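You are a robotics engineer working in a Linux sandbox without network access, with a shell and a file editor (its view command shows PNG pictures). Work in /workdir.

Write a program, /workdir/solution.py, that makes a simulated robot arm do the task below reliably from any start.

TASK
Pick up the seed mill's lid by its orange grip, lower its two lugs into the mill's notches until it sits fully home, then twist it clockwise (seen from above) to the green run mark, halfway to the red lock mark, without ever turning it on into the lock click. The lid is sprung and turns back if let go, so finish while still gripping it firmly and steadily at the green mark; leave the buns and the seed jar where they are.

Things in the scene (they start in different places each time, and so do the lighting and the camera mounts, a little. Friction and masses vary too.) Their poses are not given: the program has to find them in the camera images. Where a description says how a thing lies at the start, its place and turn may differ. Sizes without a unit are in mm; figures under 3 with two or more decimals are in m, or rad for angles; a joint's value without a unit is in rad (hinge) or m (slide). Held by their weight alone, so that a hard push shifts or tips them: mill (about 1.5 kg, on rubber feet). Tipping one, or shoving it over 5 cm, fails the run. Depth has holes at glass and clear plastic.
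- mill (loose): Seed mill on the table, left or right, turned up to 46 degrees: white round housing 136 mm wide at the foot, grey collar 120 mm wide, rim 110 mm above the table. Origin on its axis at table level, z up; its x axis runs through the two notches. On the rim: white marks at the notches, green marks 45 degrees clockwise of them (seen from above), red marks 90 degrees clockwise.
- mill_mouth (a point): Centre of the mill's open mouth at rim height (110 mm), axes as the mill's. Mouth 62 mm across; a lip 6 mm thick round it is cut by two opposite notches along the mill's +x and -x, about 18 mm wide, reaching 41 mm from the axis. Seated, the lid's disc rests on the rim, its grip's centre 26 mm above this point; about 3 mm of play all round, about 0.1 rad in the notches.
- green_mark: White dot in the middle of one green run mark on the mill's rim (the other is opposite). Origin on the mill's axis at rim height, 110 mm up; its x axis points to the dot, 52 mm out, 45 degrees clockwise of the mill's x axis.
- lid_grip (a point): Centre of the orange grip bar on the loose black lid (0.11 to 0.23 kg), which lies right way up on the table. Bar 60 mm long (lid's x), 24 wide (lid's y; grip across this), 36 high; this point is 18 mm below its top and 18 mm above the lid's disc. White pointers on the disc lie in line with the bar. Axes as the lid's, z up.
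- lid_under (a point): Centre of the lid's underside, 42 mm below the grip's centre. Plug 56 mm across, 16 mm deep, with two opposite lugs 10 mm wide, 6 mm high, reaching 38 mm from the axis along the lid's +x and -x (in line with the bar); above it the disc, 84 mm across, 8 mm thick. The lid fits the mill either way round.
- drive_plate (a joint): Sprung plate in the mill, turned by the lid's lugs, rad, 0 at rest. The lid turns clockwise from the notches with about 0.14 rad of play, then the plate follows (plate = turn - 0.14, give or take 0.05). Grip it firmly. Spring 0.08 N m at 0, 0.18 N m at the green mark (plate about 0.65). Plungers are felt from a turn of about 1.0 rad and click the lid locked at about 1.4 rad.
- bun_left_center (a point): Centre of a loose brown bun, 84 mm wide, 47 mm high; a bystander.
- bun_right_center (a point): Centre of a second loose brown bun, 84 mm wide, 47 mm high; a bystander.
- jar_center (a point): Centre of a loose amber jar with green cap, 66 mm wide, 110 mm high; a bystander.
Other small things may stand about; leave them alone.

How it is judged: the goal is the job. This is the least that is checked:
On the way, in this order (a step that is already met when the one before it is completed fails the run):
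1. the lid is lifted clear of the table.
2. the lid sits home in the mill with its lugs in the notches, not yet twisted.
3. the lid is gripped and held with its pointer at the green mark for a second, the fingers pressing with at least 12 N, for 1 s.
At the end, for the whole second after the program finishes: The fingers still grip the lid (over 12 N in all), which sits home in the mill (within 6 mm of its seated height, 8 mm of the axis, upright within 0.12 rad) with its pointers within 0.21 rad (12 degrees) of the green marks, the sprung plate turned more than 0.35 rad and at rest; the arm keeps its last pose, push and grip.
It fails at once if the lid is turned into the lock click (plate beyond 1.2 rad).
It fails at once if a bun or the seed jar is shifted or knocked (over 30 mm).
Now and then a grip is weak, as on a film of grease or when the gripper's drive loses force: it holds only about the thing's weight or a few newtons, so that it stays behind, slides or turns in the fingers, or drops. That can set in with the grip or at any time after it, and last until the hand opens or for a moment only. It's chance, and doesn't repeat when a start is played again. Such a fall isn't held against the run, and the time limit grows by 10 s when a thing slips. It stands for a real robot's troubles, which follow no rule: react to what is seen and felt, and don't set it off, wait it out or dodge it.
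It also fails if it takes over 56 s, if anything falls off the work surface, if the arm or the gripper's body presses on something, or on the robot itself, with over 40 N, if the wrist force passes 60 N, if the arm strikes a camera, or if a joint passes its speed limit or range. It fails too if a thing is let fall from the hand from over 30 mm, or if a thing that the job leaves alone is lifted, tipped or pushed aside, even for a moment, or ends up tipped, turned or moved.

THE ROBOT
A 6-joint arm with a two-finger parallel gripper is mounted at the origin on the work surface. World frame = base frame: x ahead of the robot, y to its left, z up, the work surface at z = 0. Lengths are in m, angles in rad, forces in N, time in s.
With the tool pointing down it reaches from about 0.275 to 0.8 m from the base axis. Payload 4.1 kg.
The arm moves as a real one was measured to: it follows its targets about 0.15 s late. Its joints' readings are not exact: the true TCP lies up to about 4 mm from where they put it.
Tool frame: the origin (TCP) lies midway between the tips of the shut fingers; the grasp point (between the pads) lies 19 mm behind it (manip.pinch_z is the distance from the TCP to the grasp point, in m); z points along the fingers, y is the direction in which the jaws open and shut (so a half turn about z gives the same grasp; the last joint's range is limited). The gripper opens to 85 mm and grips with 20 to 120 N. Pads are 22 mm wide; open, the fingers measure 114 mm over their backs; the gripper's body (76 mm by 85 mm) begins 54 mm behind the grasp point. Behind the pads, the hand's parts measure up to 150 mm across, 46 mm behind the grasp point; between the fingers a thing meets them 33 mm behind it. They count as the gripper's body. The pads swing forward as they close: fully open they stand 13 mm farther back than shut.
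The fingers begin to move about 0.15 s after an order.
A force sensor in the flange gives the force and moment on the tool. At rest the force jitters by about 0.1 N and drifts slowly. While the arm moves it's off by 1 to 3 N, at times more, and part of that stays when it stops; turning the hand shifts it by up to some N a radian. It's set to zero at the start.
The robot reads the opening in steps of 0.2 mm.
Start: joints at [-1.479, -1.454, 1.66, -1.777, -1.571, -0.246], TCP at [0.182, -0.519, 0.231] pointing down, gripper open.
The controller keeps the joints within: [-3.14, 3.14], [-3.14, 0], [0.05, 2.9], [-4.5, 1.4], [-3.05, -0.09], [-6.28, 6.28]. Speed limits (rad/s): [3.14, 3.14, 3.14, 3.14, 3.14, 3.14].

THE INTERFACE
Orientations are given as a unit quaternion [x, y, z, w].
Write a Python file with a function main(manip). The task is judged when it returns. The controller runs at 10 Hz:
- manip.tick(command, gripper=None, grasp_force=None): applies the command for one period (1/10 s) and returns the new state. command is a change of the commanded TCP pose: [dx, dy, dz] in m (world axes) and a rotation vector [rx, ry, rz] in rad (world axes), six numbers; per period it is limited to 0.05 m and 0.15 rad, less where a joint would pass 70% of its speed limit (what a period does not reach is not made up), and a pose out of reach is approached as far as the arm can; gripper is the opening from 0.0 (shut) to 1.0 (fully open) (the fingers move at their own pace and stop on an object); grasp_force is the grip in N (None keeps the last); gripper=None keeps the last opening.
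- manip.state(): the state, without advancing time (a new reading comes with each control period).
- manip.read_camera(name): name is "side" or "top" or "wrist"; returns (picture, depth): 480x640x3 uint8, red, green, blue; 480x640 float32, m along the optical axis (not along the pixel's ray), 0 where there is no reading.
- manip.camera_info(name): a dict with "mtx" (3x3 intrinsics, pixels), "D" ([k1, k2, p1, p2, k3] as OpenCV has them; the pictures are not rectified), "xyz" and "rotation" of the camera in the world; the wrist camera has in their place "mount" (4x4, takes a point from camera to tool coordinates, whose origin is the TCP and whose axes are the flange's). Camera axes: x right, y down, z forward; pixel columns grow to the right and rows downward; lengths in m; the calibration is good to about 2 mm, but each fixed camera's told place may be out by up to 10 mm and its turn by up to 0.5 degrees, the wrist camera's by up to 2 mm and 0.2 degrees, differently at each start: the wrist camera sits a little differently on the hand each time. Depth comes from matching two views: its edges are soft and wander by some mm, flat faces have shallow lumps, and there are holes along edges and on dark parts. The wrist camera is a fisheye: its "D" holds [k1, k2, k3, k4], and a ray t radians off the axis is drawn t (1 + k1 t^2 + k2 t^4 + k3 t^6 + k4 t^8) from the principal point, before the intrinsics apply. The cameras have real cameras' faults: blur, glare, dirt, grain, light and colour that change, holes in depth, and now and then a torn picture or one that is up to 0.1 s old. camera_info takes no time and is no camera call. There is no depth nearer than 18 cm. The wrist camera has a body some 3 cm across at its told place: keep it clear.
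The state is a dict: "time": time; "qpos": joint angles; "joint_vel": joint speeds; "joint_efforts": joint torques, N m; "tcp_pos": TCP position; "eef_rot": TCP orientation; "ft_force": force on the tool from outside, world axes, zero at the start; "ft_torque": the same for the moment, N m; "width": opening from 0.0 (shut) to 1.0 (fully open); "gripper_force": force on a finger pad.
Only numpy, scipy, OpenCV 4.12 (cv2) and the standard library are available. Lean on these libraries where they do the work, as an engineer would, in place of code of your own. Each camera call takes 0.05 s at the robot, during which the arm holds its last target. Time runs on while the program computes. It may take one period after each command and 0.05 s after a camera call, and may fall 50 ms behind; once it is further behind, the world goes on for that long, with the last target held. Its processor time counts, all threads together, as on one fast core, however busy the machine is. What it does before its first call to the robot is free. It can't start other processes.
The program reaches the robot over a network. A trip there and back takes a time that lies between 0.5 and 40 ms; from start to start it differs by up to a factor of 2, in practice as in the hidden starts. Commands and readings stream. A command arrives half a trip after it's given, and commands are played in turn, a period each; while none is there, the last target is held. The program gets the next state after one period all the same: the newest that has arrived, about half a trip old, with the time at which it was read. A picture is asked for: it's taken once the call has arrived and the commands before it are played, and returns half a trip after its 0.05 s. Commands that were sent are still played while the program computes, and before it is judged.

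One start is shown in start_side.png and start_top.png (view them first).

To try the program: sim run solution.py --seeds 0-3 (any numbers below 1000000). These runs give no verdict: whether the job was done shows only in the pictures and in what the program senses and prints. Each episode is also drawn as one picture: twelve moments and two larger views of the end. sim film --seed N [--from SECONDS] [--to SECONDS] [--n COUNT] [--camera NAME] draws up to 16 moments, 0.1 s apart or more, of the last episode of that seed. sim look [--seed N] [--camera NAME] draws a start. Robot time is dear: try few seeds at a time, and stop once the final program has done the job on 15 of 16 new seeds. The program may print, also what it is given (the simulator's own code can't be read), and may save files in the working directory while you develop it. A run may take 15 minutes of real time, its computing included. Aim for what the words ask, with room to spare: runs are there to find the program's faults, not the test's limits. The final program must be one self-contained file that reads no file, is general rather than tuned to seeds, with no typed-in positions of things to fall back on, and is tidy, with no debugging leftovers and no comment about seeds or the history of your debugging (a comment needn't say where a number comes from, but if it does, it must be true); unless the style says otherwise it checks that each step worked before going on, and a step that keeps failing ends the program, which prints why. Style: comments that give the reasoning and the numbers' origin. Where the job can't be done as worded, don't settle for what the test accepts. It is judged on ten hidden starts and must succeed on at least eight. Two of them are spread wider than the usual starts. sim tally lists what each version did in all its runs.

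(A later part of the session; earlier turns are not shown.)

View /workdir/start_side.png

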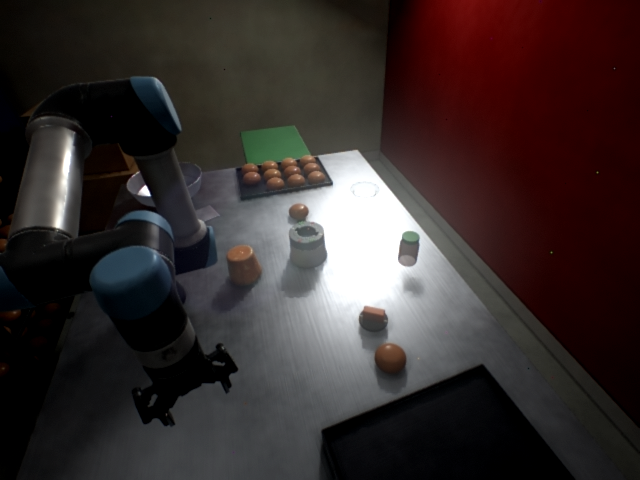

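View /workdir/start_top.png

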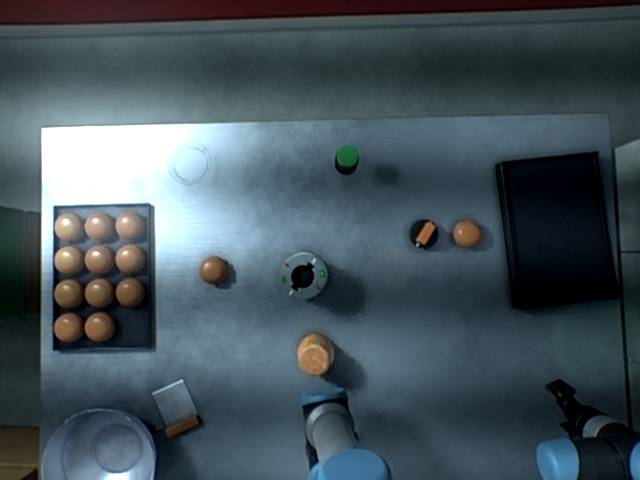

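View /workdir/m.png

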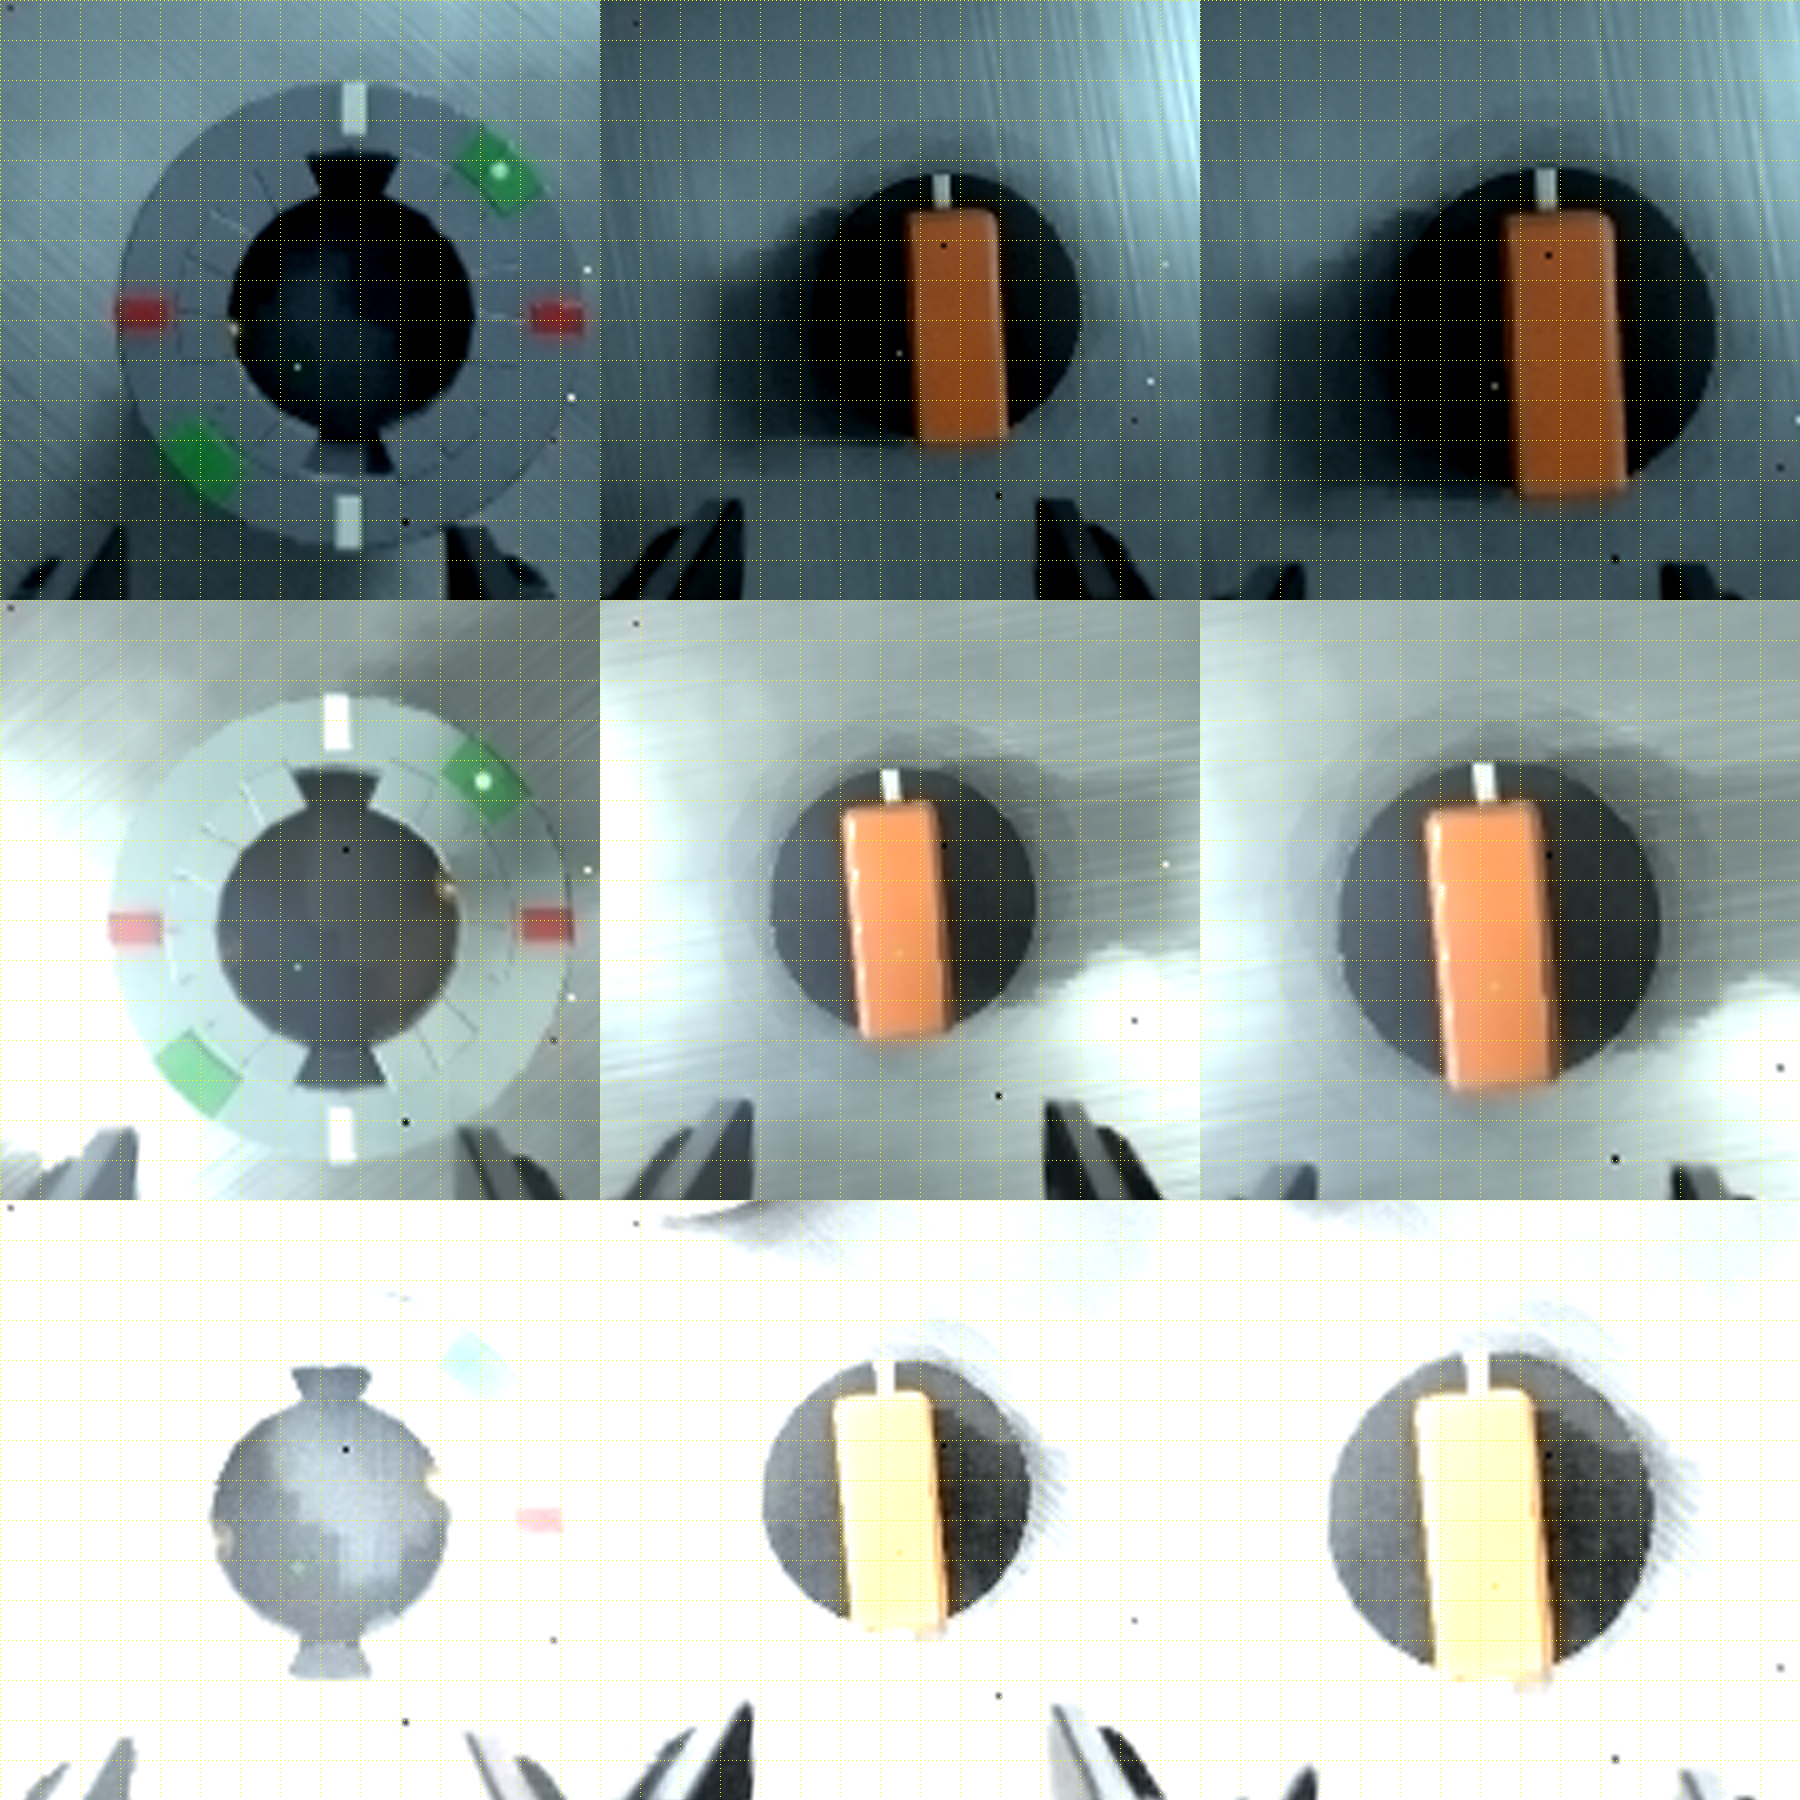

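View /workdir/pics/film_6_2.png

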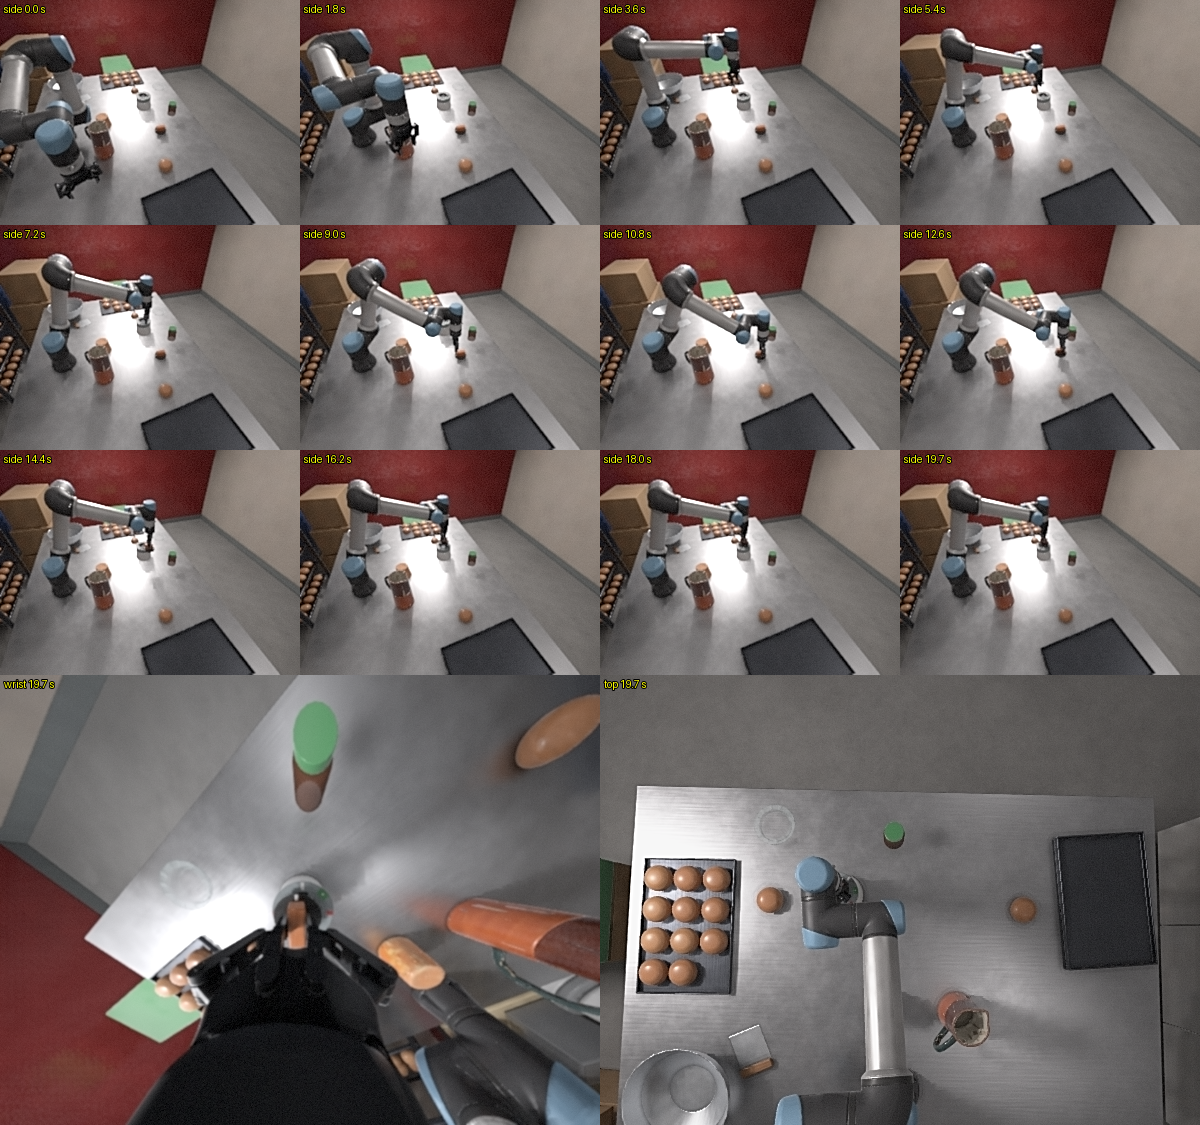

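```bash
cd /workdir; cat > solution.py <<'E'
"""Put the seed mill's lid on, twist it to the green run mark and hold it there.

The top camera finds the mill and the lid to within some 15 mm. The mouth leaves only
3 mm of play, so both are then measured with the wrist camera, from straight above and
with the hand turned as it will be for the job: the error of the camera's mount is then
the same in both measurements and drops out. The lid is lowered by feel and twisted by
angle. After a slip it is set down, found again and gripped afresh.

A pose is [x, y, z, roll, pitch, yaw] (m, rad) of a frame whose z points up:
  hand: origin at the TCP, x towards the wrist camera;
  lid:  origin in the middle of the bar's top, x along the bar;
  mill: origin in the middle of the mouth, x through the notches.
"""
from collections import namedtuple

import cv2
import numpy as np
from scipy.optimize import least_squares
from scipy.spatial.transform import Rotation

X, Y, Z, ROLL, PITCH, YAW = range(6)
MM = 1e-3

# Sizes from the task's description.
RIM = 110 * MM                    # the mill's rim above the table
LID_HEIGHT = 60 * MM              # bar 36 + disc 8 + plug 16
BAR_HEIGHT = 36 * MM
PLUG_DEPTH = 16 * MM
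HOME = RIM + LID_HEIGHT - PLUG_DEPTH   # height of the bar's top when the lid is seated
RUN_TURN = -np.pi / 4             # from the notches to the green marks, clockwise
STROKE = 85 * MM                  # the gripper's full opening

GRIP_DEPTH = 29 * MM              # fingertips 7 mm above the disc; the TCP may be 4 mm off
GRIP_FORCE = 60.0                 # on 22 mm pads this resists 1.3 N m; the spring gives 0.18
OPENING = 50 * MM / STROKE        # 13 mm free on each side of the bar
TRAVEL_HEIGHT = 190 * MM          # the fingertips clear even a lid lying on the mill's rim
CREEP = 0.7 * MM                  # per period: contact was measured at 10 to 20 N/mm and
TOUCH = 5.0                       # the arm runs on for 2 periods, so a 5 N stop peaks near 25 N
ATTEMPTS = 5

# The hand as boxes (x from, x to, half width in y, underside above the TCP).
FINGERS = (-0.012, 0.012, 0.045, 0.0)
HAND = [(-0.020, 0.020, 0.075, 0.055),    # knuckles
        (-0.038, 0.038, 0.043, 0.073),    # body
        (0.038, 0.090, 0.025, 0.120)]     # camera
CARRIED_LID = (-0.042, 0.042, 0.042, GRIP_DEPTH - LID_HEIGHT)

FLIP = Rotation.from_euler("x", np.pi)    # between the hand's frame and the tool's


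class Retry(Exception):
    """A step went wrong in a way that a fresh grip on the lid may mend."""


class GiveUp(Exception):
    """The job cannot be finished safely."""


# ---------------------------------------------------------------------------- geometry

def make_pose(x=0.0, y=0.0, z=0.0, yaw=0.0):
    return np.array([x, y, z, 0.0, 0.0, yaw])


def rotation(pose):
    return Rotation.from_euler("xyz", pose[..., 3:])


def place(pose, points):
    """Points (n, 3) of a frame in its parent's coordinates, for one pose or for many."""
    return points @ np.swapaxes(rotation(pose).as_matrix(), -1, -2) + pose[..., None, :3]


def shifted(pose, offset):
    """The pose moved along its own axes."""
    return np.r_[pose[:3] + rotation(pose).apply(offset), pose[3:]]


def at_height(pose, z):
    return np.r_[pose[:2], z, pose[3:]]


def half_turned(pose):
    """Lid and mill look and work the same after a half turn; this is that other pose."""
    return np.r_[pose[:3], -pose[3:5], pose[YAW] - np.copysign(np.pi, pose[YAW])]


def facing(pose, yaw):
    """Of the two equivalent poses, the one whose x axis is nearer to this direction."""
    return pose if np.cos(pose[YAW] - yaw) >= 0 else half_turned(pose)


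def tilt(pose):
    return np.hypot(pose[ROLL], pose[PITCH])


def apart(a, b):
    """Horizontal distance."""
    return np.linalg.norm(a[:2] - b[:2])


def around(pose, spans):
    """A grid of poses about one; spans maps a coordinate to (reach, step)."""
    axes = [np.zeros(1)] * 6
    for k, (reach, step) in spans.items():
        axes[k] = step * np.arange(-round(reach / step), round(reach / step) + 1)
    return pose + np.stack(np.meshgrid(*axes), -1).reshape(-1, 6)


# ------------------------------------------------------------------------- edge models
# The light ranges from near dark to burnt out, so nothing relies on absolute colours.
# A model is an array (n, 3, 3): for each point of an edge its place, the direction in
# which the picture gets brighter across it, and the mix of R, G, B in which it does.

GREY, RED = (1 / 3, 1 / 3, 1 / 3), (1, 0, 0)
REDNESS, GREENNESS = (1, -1, 0), (-1, 1, 0)


def line(start, end, brighter, mix, count):
    points = np.linspace(start, end, count) * MM
    return np.stack(np.broadcast_arrays(points, brighter, mix), 1)


def arc(radius, z, start_deg, end_deg, count):
    """Part of the outline of a dark circle."""
    a = np.radians(np.linspace(start_deg, end_deg, count))
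    outward = np.c_[np.cos(a), np.sin(a), 0 * a]
    return np.stack(np.broadcast_arrays((radius * outward + [0, 0, z]) * MM, outward, GREY), 1)


def turned(model, angle):
    out = model.copy()
    out[:, :2] = model[:, :2] @ Rotation.from_euler("z", angle).as_matrix().T
    return out


def both_sides(*parts):
    """The parts and their mirror images in the x-z plane."""
    model = np.concatenate(parts)
    return np.concatenate([model, model * [[1, -1, 1], [1, -1, 1], [1, 1, 1]]])


def both_ends(*parts):
    model = np.concatenate(parts)
    return np.concatenate([model, turned(model, np.pi)])


def rim_mark(half_width, mix, angle):
    side = line((48, half_width, 0), (56, half_width, 0), (0, -1, 0), mix, 4)
    return turned(both_sides(side), angle)


# Sizes in mm. Those of the marks, the pointer and the notches' flare are not in the
# description and were read off rectified wrist pictures.
MARKS = np.concatenate([rim_mark(3, GREY, 0), rim_mark(10, GREENNESS, RUN_TURN),
                        rim_mark(4, REDNESS, 2 * RUN_TURN)])
MOUTH = both_ends(both_sides(arc(31, 0, 22, 87, 12),
                             line((32, 8.8, 0), (38, 10.8, 0), (-0.32, 0.95, 0), GREY, 4),
                             arc(41, 0, 3, 11, 2)))
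MILL = np.concatenate([MOUTH, both_ends(MARKS)])
BAR = both_ends(both_sides(line((2, 12, 0), (26, 12, 0), (0, -1, 0), RED, 7),
                           line((30, 5, 0), (30, 9, 0), (-1, 0, 0), RED, 3)))
LID = np.concatenate([BAR, both_ends(both_sides(arc(42, -36, 27, 87, 10)))])
# What the wrist camera sees of a gripped lid: the end that sticks out towards it.
HELD_LID = both_sides(line((14, 12, 0), (27, 12, 0), (0, -1, 0), RED, 6),
                      line((30, 5, -36), (30, 9, -36), (-1, 0, 0), RED, 4),
                      line((33, 2.5, -36), (39, 2.5, -36), (0, -1, 0), GREY, 3),
                      arc(42, -36, 10, 80, 14))

Fit = namedtuple("Fit", "pose support")   # support: share of the model's edges that were found


class Picture:
    """A colour picture with its camera's geometry, in which edge models can be fitted."""

    def __init__(self, rgb, info, hand=None):
        self.rgb = cv2.GaussianBlur(rgb.astype(np.float32), (0, 0), 0.7)
        self.mtx, self.lens = info["mtx"], np.asarray(info["D"], float)
        self.fisheye = "mount" in info
        if self.fisheye:
            tool = (rotation(hand) * FLIP).as_matrix()
            self.axes = tool @ info["mount"][:3, :3]
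            self.origin = tool @ info["mount"][:3, 3] + hand[:3]
        else:
            self.axes = Rotation.from_quat(info["rotation"]).as_matrix()
            self.origin = np.asarray(info["xyz"])

    def project(self, points):
        """Pixels of points (..., 3). OpenCV's projectPoints also works out Jacobians,
        which makes it too slow for the million points of a search."""
        c = (points - self.origin) @ self.axes
        r = np.hypot(c[..., 0], c[..., 1]) + 1e-12
        if self.fisheye:
            t, terms = np.arctan2(r, c[..., 2]), self.lens[::-1]
        else:
            t, terms = r / c[..., 2], self.lens[[4, 1, 0]]
        scale = t * np.polyval([*terms, 1], t * t) / r
        return c[..., :2] * scale[..., None] * np.diag(self.mtx)[:2] + self.mtx[:2, 2]

    def sample(self, image, points, interpolation=cv2.INTER_LINEAR):
        return cv2.remap(image, self.project(points).astype(np.float32), None, interpolation)

    def contrast(self, model, points, across):
        """The step in brightness over each edge point, in grey levels."""
        step = self.sample(self.rgb, points + across) - self.sample(self.rgb, points - across)
        return np.einsum("mnc,nc->mn", step, model[:, 2])

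    def search(self, model, poses):
        """The best of many poses. The contrast saturates, so that many faint edges
        outvote a few glaring ones."""
        points = place(poses, model[:, 0])
        across = place(poses, model[:, 0] + 2 * MM * model[:, 1]) - points
        return poses[np.tanh(self.contrast(model, points, across) / 25).mean(1).argmax()]

    def refine(self, model, pose, free):
        """Pull the model on to the strongest edges nearby by changing the free coordinates."""
        pose = pose.copy()
        for reach in (3 * MM, 2 * MM, 1.5 * MM):
            points, normals = place(pose, model[:, 0]), rotation(pose).apply(model[:, 1])
            probes = points + np.arange(-reach, reach, 0.15 * MM)[:, None, None] * normals
            contrast = self.contrast(model, probes, 0.8 * MM * normals)
            best = contrast.argmax(0)
            clear = (contrast.max(0) > 4) & (best > 0) & (best < len(probes) - 1)
            edges = self.project(probes[best, np.arange(len(model))])
            across = self.project(points + MM * normals) - self.project(points)
            across /= np.linalg.norm(across, axis=1, keepdims=True)

            def misfit(values):
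                pose[free] = values
                return clear * ((self.project(place(pose, model[:, 0])) - edges) * across).sum(1)

            pixels = misfit(least_squares(misfit, pose[free], loss="soft_l1", f_scale=0.5,
                                          x_scale=MM, max_nfev=15).x)
        return Fit(pose, np.mean(clear & (np.abs(pixels) < 1.0)))


def fit_mill(picture, guess):
    """The round mouth gives the place, then the notches and marks give the turn."""
    pose = picture.search(MOUTH, around(guess, {X: (0.03, 0.002), Y: (0.03, 0.002)}))
    pose = picture.search(MILL, around(pose, {X: (0.002, 0.002), Y: (0.002, 0.002),
                                              YAW: (np.pi / 2, 0.04)}))
    # A free height takes up the change of scale that glare and a TCP error bring.
    pose, support = picture.refine(MILL, pose, [X, Y, Z, YAW])
    return Fit(at_height(pose, RIM), support)


def fit_lid(picture, guess):
    """The bar gives place and turn; the disc, 36 mm below its top, gives the tilt."""
    pose = picture.search(BAR, around(guess, {X: (0.03, 0.002), Y: (0.03, 0.002),
                                              YAW: (0.3, 0.1)}))
    pose = picture.search(LID, around(pose, {Z: (0.015, 0.005), ROLL: (0.5, 0.05),
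                                             PITCH: (0.5, 0.05)}))
    return picture.refine(LID, pose, [X, Y, Z, ROLL, PITCH, YAW])


def fit_held_lid(picture, guess):
    pose = picture.search(HELD_LID, around(guess, {X: (0.006, 0.001), Y: (0.003, 0.001),
                                                   Z: (0.012, 0.003)}))
    return picture.refine(HELD_LID, pose, [X, Y, Z])


# ------------------------------------------------------------------ the view from above

class Survey:
    """What the top camera shows while the arm is parked: rough places, and obstacles."""

    CELL = 2.5 * MM

    def __init__(self, manip, parked):
        # The median of three frames is proof against a torn one and calms the grain.
        rgb, depth = (np.median(frames, 0)
                      for frames in zip(*[manip.read_camera("top") for _ in range(3)]))
        self.picture = picture = Picture(rgb, manip.camera_info("top"))
        pixels = np.indices(depth.shape[::-1], dtype=float).T.reshape(-1, 1, 2)
        rays = cv2.undistortPoints(pixels, picture.mtx, picture.lens).reshape(*depth.shape, 2)
        points = np.dstack([rays * depth[..., None], depth]) @ picture.axes.T + picture.origin
        x, y, z = np.moveaxis(points, -1, 0)
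        # In front of the robot's base and away from its parked hand.
        seen = (depth > 0) & (x > 0.19) & (np.hypot(x - parked[X], y - parked[Y]) > 0.15)
        # Heights count from a plane through the table, which removes the camera's error.
        table = seen & (np.abs(z) < 0.025) & (np.abs(y) < 0.5)
        plane = np.linalg.lstsq(np.c_[x[table], y[table], np.ones(table.sum())], z[table],
                                rcond=None)[0]
        height = np.where(seen, z - (plane[0] * x + plane[1] * y + plane[2]), 0)
        self.height = cv2.medianBlur(height.astype(np.float32), 3)
        tall = seen & (self.height > 0.03) & (np.abs(self.height - height) < 0.02)
        self.obstacles = np.c_[x[tall], y[tall], self.height[tall]]

    def _plan_view(self, z):
        """Points, colours and heights on a level grid that covers the arm's reach ahead."""
        x, y = np.mgrid[0.2:0.9:self.CELL, -0.6:0.6:self.CELL]
        grid = np.dstack([x, y, np.full_like(x, z)])
        return (grid, self.picture.sample(self.picture.rgb, grid),
                self.picture.sample(self.height, grid, cv2.INTER_NEAREST))

    def _share(self, mask, inner, outer):
        """For each cell, the share of a ring about it that lies in the mask."""
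        n = int(outer / self.CELL)
        r = np.hypot(*np.mgrid[-n:n + 1, -n:n + 1]) * self.CELL
        ring = ((r >= inner) & (r <= outer)).astype(np.float32)
        return cv2.filter2D(mask.astype(np.float32), -1, ring / ring.sum())

    def mill(self):
        """A free-standing ring at rim height, wider than the jar's cap; None if not seen."""
        grid, _, height = self._plan_view(RIM)
        score = (self._share(np.abs(height - RIM) < 0.015, 0.036, 0.056)
                 - self._share(height > 0.07, 0.070, 0.085))
        best = np.unravel_index(score.argmax(), score.shape)
        return make_pose(*grid[best]) if score[best] > 0.5 else None

    def lid(self, levels):
        """A bright orange bar on a dark disc, its top at one of these heights; or None."""
        n = 14
        u, v = np.mgrid[-n:n + 1, -n:n + 1] * self.CELL
        best_score, best = 0.45, None
        for z in levels:
            grid, rgb, height = self._plan_view(z)
            red = np.ascontiguousarray(rgb[..., 0])
            orange = (red - rgb[..., 2]) / (rgb.sum(-1) + 30)
            # Depth is soft and has holes on the black disc, so it only rules places out.
            possible = self._share(np.abs(height - z + 0.008) < 0.025, 0, 0.012) > 0.25
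            for yaw in np.arange(-9, 9) * np.pi / 18:
                bar = ((np.abs(u * np.cos(yaw) + v * np.sin(yaw)) < 0.030)
                       & (np.abs(v * np.cos(yaw) - u * np.sin(yaw)) < 0.012)).astype(np.float32)
                match = sum(cv2.matchTemplate(image, bar, cv2.TM_CCOEFF_NORMED)
                            for image in (red, orange)) / 2
                score = np.pad(match, n) * possible
                cell = np.unravel_index(score.argmax(), score.shape)
                if score[cell] > best_score:
                    best_score, best = score[cell], make_pose(*grid[cell], yaw)
        return best

    def lowest(self, hand, boxes, margin=0.015):
        """The lowest TCP height here at which the boxes stay a margin off everything."""
        x, y, _ = Rotation.from_euler("z", -hand[YAW]).apply(self.obstacles - hand[:3]).T
        z = 0.0
        for x_from, x_to, half_width, underside in boxes:
            under = (x > x_from - margin) & (x < x_to + margin) & (np.abs(y) < half_width + margin)
            if under.any():
                z = max(z, self.obstacles[under, 2].max() + margin - underside)
        return z


# ------------------------------------------------------------------------------ the arm

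class Arm:
    """Moves the hand through absolute poses and reads its sensors."""

    def __init__(self, manip):
        self.manip = manip
        self.state = manip.state()
        self.target = self.pose

    @property
    def pose(self):
        turn = Rotation.from_quat(self.state["eef_rot"]) * FLIP
        return np.r_[self.state["tcp_pos"], turn.as_euler("xyz")]

    @property
    def force(self):
        return np.array(self.state["ft_force"])

    @property
    def opening(self):
        return self.state["width"] * STROKE

    def step(self, pose, **gripper):
        turn = (rotation(pose) * rotation(self.target).inv()).as_rotvec()
        self.state = self.manip.tick(np.r_[pose[:3] - self.target[:3], turn], **gripper)
        self.target = pose

    def wait(self, periods, **gripper):
        for _ in range(periods):
            self.step(self.target, **gripper)

    def move(self, goal, speed=0.35, spin=1.3, check=None):
        """A straight move that eases in and out. The peak speeds (m/s, rad/s) stay under
        the controller's limits, since it does not make up for what it cuts off."""
        start, way = self.target, goal - self.target
        seconds = np.pi / 2 * max(np.linalg.norm(way[:3]) / speed, np.linalg.norm(way[3:]) / spin)
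        if seconds < 1e-3:
            return
        # The square root keeps the acceleration of short moves under 1.5 m/s^2.
        periods = int(10 * max(seconds, 1.8 * np.linalg.norm(way[:3]) ** 0.5)) + 1
        before = self.force
        for share in 0.5 - 0.5 * np.cos(np.linspace(0, np.pi, periods + 1)[1:]):
            self.step(start + share * way)
            if np.linalg.norm(self.force - before) > 20 and self._pressing(before):
                self.step(self.pose - 2 * MM * way / np.linalg.norm(way))
                raise Retry("the hand ran into something")
            if check:
                check()

    def _pressing(self, before):
        """The force has grown, as opposed to an earlier load having gone."""
        return np.linalg.norm(self.force) > np.linalg.norm(before)

    def settle(self):
        """Wait out the arm's lag, which also outlasts a picture that is 0.1 s old."""
        self.wait(4)
        if np.linalg.norm(self.pose[:3] - self.target[:3]) > 3 * MM:
            # The controller cut a command short: go the rest of the way.
            goal, self.target = self.target, self.pose
            self.move(goal)
            self.wait(4)

    def lower(self, z_limit):
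        """Creep down until something pushes back; tells whether it did."""
        free = self.force
        while self.target[Z] > z_limit:
            push = self.force - free
            if push[Z] > TOUCH:
                self._ease_off(free)
                return True
            # Give way to side forces beyond the 3 N that the sensor may be off in motion.
            side = 0.03 * MM * (push[:2] - np.clip(push[:2], -3, 3))
            self.step(self.target + make_pose(*side, -CREEP))
        self.wait(2)
        touched = self.force[Z] - free[Z] > TOUCH
        self._ease_off(free)
        return touched

    def _ease_off(self, free):
        """Take back the overshoot, down to a light push. The gain is a quarter of what
        would do that at once against 20 N/mm, so the lag cannot make it swing."""
        for _ in range(6):
            excess = max(self.force[Z] - free[Z] - TOUCH, 0)
            self.step(self.target + make_pose(z=0.0125 * MM * excess))

    def picture(self, in_hand=False):
        """A wrist picture, placed in the world or in the hand's own frame."""
        rgb, _ = self.manip.read_camera("wrist")
        return Picture(rgb, self.manip.camera_info("wrist"), make_pose() if in_hand else self.pose)


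# ------------------------------------------------------------------------------ the job

class Job:
    def __init__(self, manip):
        self.manip = manip
        self.arm = Arm(manip)
        self.parked = self.arm.target
        self.camera = FLIP.apply(manip.camera_info("wrist")["mount"][:3, 3])   # in the hand's frame
        self.survey = None
        self.mill = None
        self.held = None      # how the lid looked in the hand when it was gripped
        self.rest = None      # the hand's pose at which the gripped lid would stand safely

    def run(self):
        self.arm.wait(1, gripper=OPENING)
        mill, lid = self.take_survey()
        self.mill = self.measure_mill(mill)
        for _ in range(ATTEMPTS):
            try:
                lid = self.measure_lid(lid)
                self.grip(lid)
                if not self.is_home(lid):
                    self.carry()
                self.seat()
                self.twist()
                self.hold()
                return
            except Retry as trouble:
                print(f"{self.arm.state['time']:.1f} s: {trouble}; starting over from the grip")
                lid = self.let_go(lid)
        raise GiveUp(f"{ATTEMPTS} attempts failed")

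    # ---- finding things

    def take_survey(self):
        """Rough poses of mill and lid. A lid that has been handled may also lie on the mill."""
        levels = [LID_HEIGHT] if self.mill is None else [LID_HEIGHT, HOME + PLUG_DEPTH / 2]
        for _ in range(3):
            self.survey = Survey(self.manip, self.parked)
            mill = self.survey.mill() if self.mill is None else self.mill
            lid = self.survey.lid(levels)
            if mill is not None and lid is not None:
                return mill, lid
        raise GiveUp("the top camera shows no " + ("mill" if mill is None else "upright lid"))

    def travel(self, goal, boxes=(FINGERS, *HAND), least=TRAVEL_HEIGHT, **move):
        """Up, across and down, high enough for all that stands along the way."""
        start = self.arm.target
        z = max(least, goal[Z], *(self.survey.lowest(pose, boxes, margin=0.025)
                                  for pose in np.linspace(start, goal, 25)))
        self.arm.move(at_height(start, max(z, start[Z])), **move)
        self.arm.move(at_height(goal, z), **move)
        self.arm.move(goal, **move)

    def look_down_on(self, thing, boxes=(FINGERS, *HAND), above=0.03):
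        """Bring the wrist camera straight above a thing, as low as there is room for."""
        view = shifted(make_pose(*thing[:3], thing[YAW]), [-self.camera[X], -self.camera[Y], above])
        view[Z] = max(view[Z], self.survey.lowest(view, boxes))
        if apart(view, self.arm.target) < 0.07 and abs(view[Z] - self.arm.target[Z]) < 0.02:
            self.arm.move(view)
        else:
            self.travel(view, boxes)
        self.arm.settle()

    def observe(self, fit, guess, least_support, in_hand=False):
        """A pose on which two pictures agree, or None."""
        poses = []
        for _ in range(4):
            pose, support = fit(self.arm.picture(in_hand), guess)
            if support >= least_support:
                for other in poses:
                    if apart(pose, other) < 1 * MM and np.abs(pose - other)[3:].max() < 0.04:
                        return (pose + other) / 2
                poses.append(pose)
        return None

    def measure_mill(self, mill, **view):
        """Look until the hand stands squarely above what it finds. The camera faces away
        from the base, where the tall things are."""
        seen = None
        for _ in range(4):
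            self.look_down_on(mill, **view)
            seen = self.observe(fit_mill, mill, 0.4)
            if seen is None:
                mill = mill + make_pose(yaw=0.4)    # this moves glare and the hand's shadow
                continue
            mill, before = facing(seen, 0), mill
            if apart(mill, before) < 0.02 and abs(mill[YAW] - before[YAW]) < 0.15:
                break
        if seen is None:
            raise GiveUp("the wrist camera cannot make out the mill's mouth")
        return mill

    def measure_lid(self, lid):
        """The lid's pose, from a guess; if it is not there, from a new survey."""
        for _ in range(2):
            if lid is None:
                self.travel(self.parked)
                lid = self.take_survey()[1]
            lid = self.way_round(lid)
            self.look_down_on(lid)
            seen = self.observe(fit_lid, lid, 0.5)
            if seen is not None:
                if abs(seen[Z] - LID_HEIGHT) < 0.015 and tilt(seen) < 0.12:
                    return make_pose(*seen[:2], LID_HEIGHT, seen[YAW])
                return make_pose(*seen[:2], HOME, seen[YAW]) if self.is_home(seen) else seen
            lid = None
        raise GiveUp("the wrist camera cannot make out the lid")

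    def way_round(self, lid):
        """Grip with the camera facing like the mill, unless only the other way has room."""
        lid = facing(lid, self.mill[YAW])
        lack = [max(self.survey.lowest(pose, HAND) - (lid[Z] - GRIP_DEPTH), 0)
                for pose in (lid, half_turned(lid))]
        return half_turned(lid) if lack[1] < lack[0] - 0.02 and lid[Z] < RIM else lid

    def is_home(self, lid):
        return apart(lid, self.mill) < 5 * MM and tilt(lid) < 0.08 and abs(lid[Z] - HOME) < 8 * MM

    # ---- checks on the grip

    def has_lid(self):
        """The fingers stop at 23 mm on the bar; without it they close further."""
        return self.arm.opening > 18 * MM

    def check_lid(self):
        if not self.has_lid():
            raise Retry("the lid has left the fingers")

    def check_firm(self):
        """The pads press hard and lie flat: a bar that turns between them parts them."""
        self.check_lid()
        if self.arm.state["gripper_force"] < GRIP_FORCE / 2 or self.arm.opening > 25 * MM:
            raise Retry("the grip is weak")

    def lid_has_moved(self):
        now = self.observe(fit_held_lid, self.held, 0.4, in_hand=True)
        return now is None or apart(now, self.held) > 2 * MM or abs(now[Z] - self.held[Z]) > 5 * MM

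    def check_grip(self):
        """A greasy grip still reads full force; only the camera shows it slipping."""
        self.check_firm()
        if self.lid_has_moved():
            raise Retry("the lid has slipped in the fingers")

    # ---- handling

    def grip(self, lid):
        arm = self.arm
        grasp = shifted(lid, [0, 0, -GRIP_DEPTH])
        arm.move(shifted(lid, [0, 0, 0.02]))
        arm.move(grasp, speed=0.08)
        arm.wait(2)
        self.rest = grasp
        arm.wait(6, gripper=0.0, grasp_force=GRIP_FORCE)
        self.check_firm()
        self.held = self.observe(fit_held_lid, make_pose(z=GRIP_DEPTH), 0.4, in_hand=True)
        if self.held is None:
            raise Retry("the lid does not sit squarely in the fingers")

    def seated_hand(self):
        """The hand's pose with the lid home in the notches. The fingers centre the bar,
        so a sideways offset that the camera shows is its own error, which the mill's
        measured place has too."""
        return shifted(at_height(self.mill, HOME - GRIP_DEPTH), [0, -self.held[Y], 0])

    def carry(self):
        """Lift a little, where a fall does no harm, check the grip, then go to the mill."""
        arm = self.arm
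        arm.move(arm.target + make_pose(z=0.02), check=self.check_firm)
        arm.wait(2)
        self.check_grip()
        seated = self.seated_hand()
        hover = seated + make_pose(z=PLUG_DEPTH + 0.02)
        # Once on the way, the mill is the next safe place, so only a lost lid stops the move.
        self.travel(hover, (CARRIED_LID, *HAND), least=0, check=self.check_lid)
        self.rest = seated
        arm.wait(2)
        self.check_grip()

    def seat(self):
        """Lower the lid until its disc rests on the rim. Plug or lugs that miss the mouth
        stop it 16 mm higher: then measure the mill again and feel about."""
        arm = self.arm
        for dx, dy in [(0, 0), (0, 0), (2.5, 0), (-2.5, 0), (0, 2.5), (0, -2.5)]:
            seated = shifted(self.seated_hand(), [dx * MM, dy * MM, 0])
            if arm.target[Z] > seated[Z] + PLUG_DEPTH:
                arm.move(at_height(seated, arm.target[Z]), check=self.check_lid)
                arm.move(seated + make_pose(z=PLUG_DEPTH + 5 * MM), check=self.check_lid)
                arm.wait(3)
                self.rest = seated
            touched = arm.lower(seated[Z] - 5 * MM)
            self.check_grip()
            proud = arm.pose[Z] - seated[Z]
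            if touched and proud < 4 * MM:
                self.rest = arm.target
                return
            if proud < PLUG_DEPTH - 5 * MM:
                raise Retry("the lid is in the mouth but not felt to be home")
            print(f"{arm.state['time']:.1f} s: the lid landed on the rim; aiming again")
            arm.move(arm.target + make_pose(z=0.015), check=self.check_lid)
        raise GiveUp("the lugs do not go into the notches")

    def twist(self):
        """Turn to the green mark. The plungers begin 0.2 rad further on and the lock
        0.6 rad, and an eased move does not overshoot."""
        arm = self.arm
        untwisted = arm.state["ft_torque"][Z]

        def check():
            self.check_firm()
            if arm.state["ft_torque"][Z] - untwisted > 0.7:    # four times the spring
                raise Retry("the lid jams")

        arm.move(np.r_[arm.target[:YAW], self.mill[YAW] + RUN_TURN], spin=0.8, check=check)
        arm.wait(3)
        if arm.state["ft_torque"][Z] - untwisted < 0.05:
            raise Retry("the spring is not felt")

    def hold(self):
        """See that the pointer is at the green mark, then hold for well over the second asked."""
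        arm = self.arm
        picture = arm.picture()
        marks = picture.search(MARKS, around(self.mill, {YAW: (0.3, 0.02)}))
        marks, support = picture.refine(MARKS, marks, [YAW])
        error = marks[YAW] + RUN_TURN - arm.pose[YAW]
        if support > 0.5 and abs(error) > 0.06:    # the mill has turned on its feet
            arm.move(arm.target + make_pose(yaw=np.clip(error, -0.15, 0.15)), spin=0.4)
        for periods in (12, 3):
            self.check_grip()
            for _ in range(periods):
                arm.wait(1)
                self.check_firm()
        seen = f"{np.degrees(error):+.1f} deg from" if support > 0.5 else "not seen against"
        print(f"Holding the lid at {arm.state['gripper_force']:.0f} N; "
              f"after the twist its pointer was {seen} the green mark")

    def let_go(self, lid):
        """Set the lid down if it is still held, open the hand and draw it clear.
        Returns where to look for the lid, or None if that takes a new survey."""
        arm, rest = self.arm, self.rest
        if rest is not None:
            if self.has_lid():
                # This also turns a twisted lid back, so that it does not snap.
                arm.move(at_height(rest, arm.target[Z]))
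                if arm.target[Z] > rest[Z] + 2 * MM and abs(arm.force[Z]) < 2 * TOUCH:
                    arm.move(at_height(rest, min(arm.target[Z], rest[Z] + 0.035)), speed=0.15)
                    arm.wait(2)
                    arm.lower(rest[Z])
                lid = shifted(rest, [0, 0, GRIP_DEPTH])
            elif apart(arm.target, rest) < 0.02:
                lid = shifted(rest, [0, 0, GRIP_DEPTH])
            else:
                lid = None
        arm.wait(5, gripper=OPENING)
        if lid is not None:
            arm.move(at_height(arm.target, max(arm.target[Z], lid[Z] + 0.03)))
        self.rest = None
        return lid


def main(manip):
    try:
        Job(manip).run()
    except (GiveUp, Retry) as trouble:
        print(f"Stopped: {trouble}")
E
cat > t1.py <<'E'
import solution as S, pickle,glob,time,numpy as np,cv2
from solution import *
np.set_printoptions(precision=2,suppress=True,linewidth=200)
def hp(s): return np.r_[s['tcp_pos'],(Rotation.from_quat(s['eef_rot'])*FLIP).as_euler('xyz')]
for f in sorted(glob.glob('d/a_*')):
    LOG,FR,M,L=pickle.load(open(f,'rb'))
    class Mp:
        def read_camera(s,c): return FR[0][3],FR[0][4]
        def camera_info(s,c): return FR[0][2]
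    t=time.process_time(); sv=Survey(Mp(),hp(FR[0][5])); m=sv.mill(); l=sv.lid([.06]); print('--',m*1e3,l*1e3,time.process_time()-t,sv.obstacles[:,2].max(),len(sv.obstacles))
    for tag,c,info,im,d,s in FR:
        if c!='wrist': continue
        t=time.process_time()
        if tag[:4]=='mill': r=fit_mill(Picture(im,info,hp(s)),m)
        elif tag[:3]=='lid': r=fit_lid(Picture(im,info,hp(s)),facing(l,hp(s)[5]))
        else: r=fit_held_lid(Picture(im,info,make_pose()),make_pose(z=.026))
        print(tag,r.pose*1e3,'%.2f %.2f'%(r.support,time.process_time()-t))
E
OMP_NUM_THREADS=1 python3 t1.py
```

```text
-- [ 400. -125.  110.    0.    0.    0.] [ 587.5   235.     60.      0.      0.   1396.26] 0.19397763299999998 0.6350756883621216 12736
mill [ 403.64 -137.23  110.      0.      0.    720.28] 0.98 0.03
mill [ 403.62 -137.14  110.      0.      0.    720.92] 0.98 0.03
mill0 [ 403.4  -137.66  110.      0.      0.    718.45] 0.90 0.03
lid [ 593.34  224.95   52.42   36.61   30.5  1440.46] 0.86 0.13
lid [ 593.39  224.99   52.61   37.45   34.44 1441.61] 0.88 0.13
lid0 [ 593.25  223.04   51.11   29.89   43.51 1444.62] 0.75 0.13
pre [ 6.69 -1.87 39.45  0.    0.    0.  ] 0.35 0.02
grip [-9.97  1.53 20.2   0.    0.    0.  ] 0.56 0.02
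lift [-8.75  1.48 21.91  0.    0.    0.  ] 0.76 0.02
over [-9.48  1.58 21.35  0.    0.    0.  ] 0.87 0.02
touch [-8.97  1.57 19.65  0.    0.    0.  ] 0.56 0.02
-- [612.5 177.5 110.    0.    0.    0. ] [ 642.5  -137.5    60.      0.      0.   -174.53] 0.18333396499999988 0.6354389786720276 17159
mill [ 600.82  180.55  110.      0.      0.   -652.8 ] 0.98 0.03
mill [ 600.76  180.54  110.      0.      0.   -653.37] 0.98 0.03
mill0 [ 600.91  180.51  110.      0.      0.   -654.38] 0.95 0.03
lid [ 631.56 -137.38   52.26  -20.99   17.19 -111.65] 0.96 0.12
lid [ 631.63 -137.34   52.14  -22.1    19.38 -108.26] 0.96 0.12
lid0 [ 630.41 -137.09   52.81  -18.24    5.44 -104.94] 0.95 0.12
pre [-6.77  1.6  23.77  0.    0.    0.  ] 0.69 0.02
grip [-7.59  0.07 21.07  0.    0.    0.  ] 0.85 0.02
lift [-7.    0.05 21.8   0.    0.    0.  ] 0.70 0.02
over [-7.06  0.25 22.97  0.    0.    0.  ] 0.91 0.02
touch [-7.14  0.28 23.42  0.    0.    0.  ] 0.89 0.02
-- [607.5 167.5 110.    0.    0.    0. ] [535.    12.5   60.     0.     0.   698.13] 0.20269541700000016 0.6153427362442017 16841
mill [ 597.88  170.24  110.      0.      0.   -781.79] 0.65 0.05
mill [ 597.87  170.16  110.      0.      0.   -782.41] 0.64 0.04
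mill0 [ 597.07  170.92  110.      0.      0.   -756.98] 0.58 0.04
lid [528.49  10.24  53.93  -2.62  35.63 788.13] 0.93 0.14
lid [528.52  10.23  54.11  -3.35  32.56 786.79] 0.93 0.15
lid0 [531.54  13.2   51.24   1.84 166.86 787.86] 0.86 0.13
pre [-5.48  2.45 19.62  0.    0.    0.  ] 0.67 0.02
grip [-5.59 -0.66 20.63  0.    0.    0.  ] 0.85 0.02
lift [-5.82 -0.53 19.97  0.    0.    0.  ] 0.83 0.02
over [-5.31 -0.33 23.64  0.    0.    0.  ] 0.87 0.02
touch [-5.59 -0.21 23.06  0.    0.    0.  ] 0.89 0.02
```

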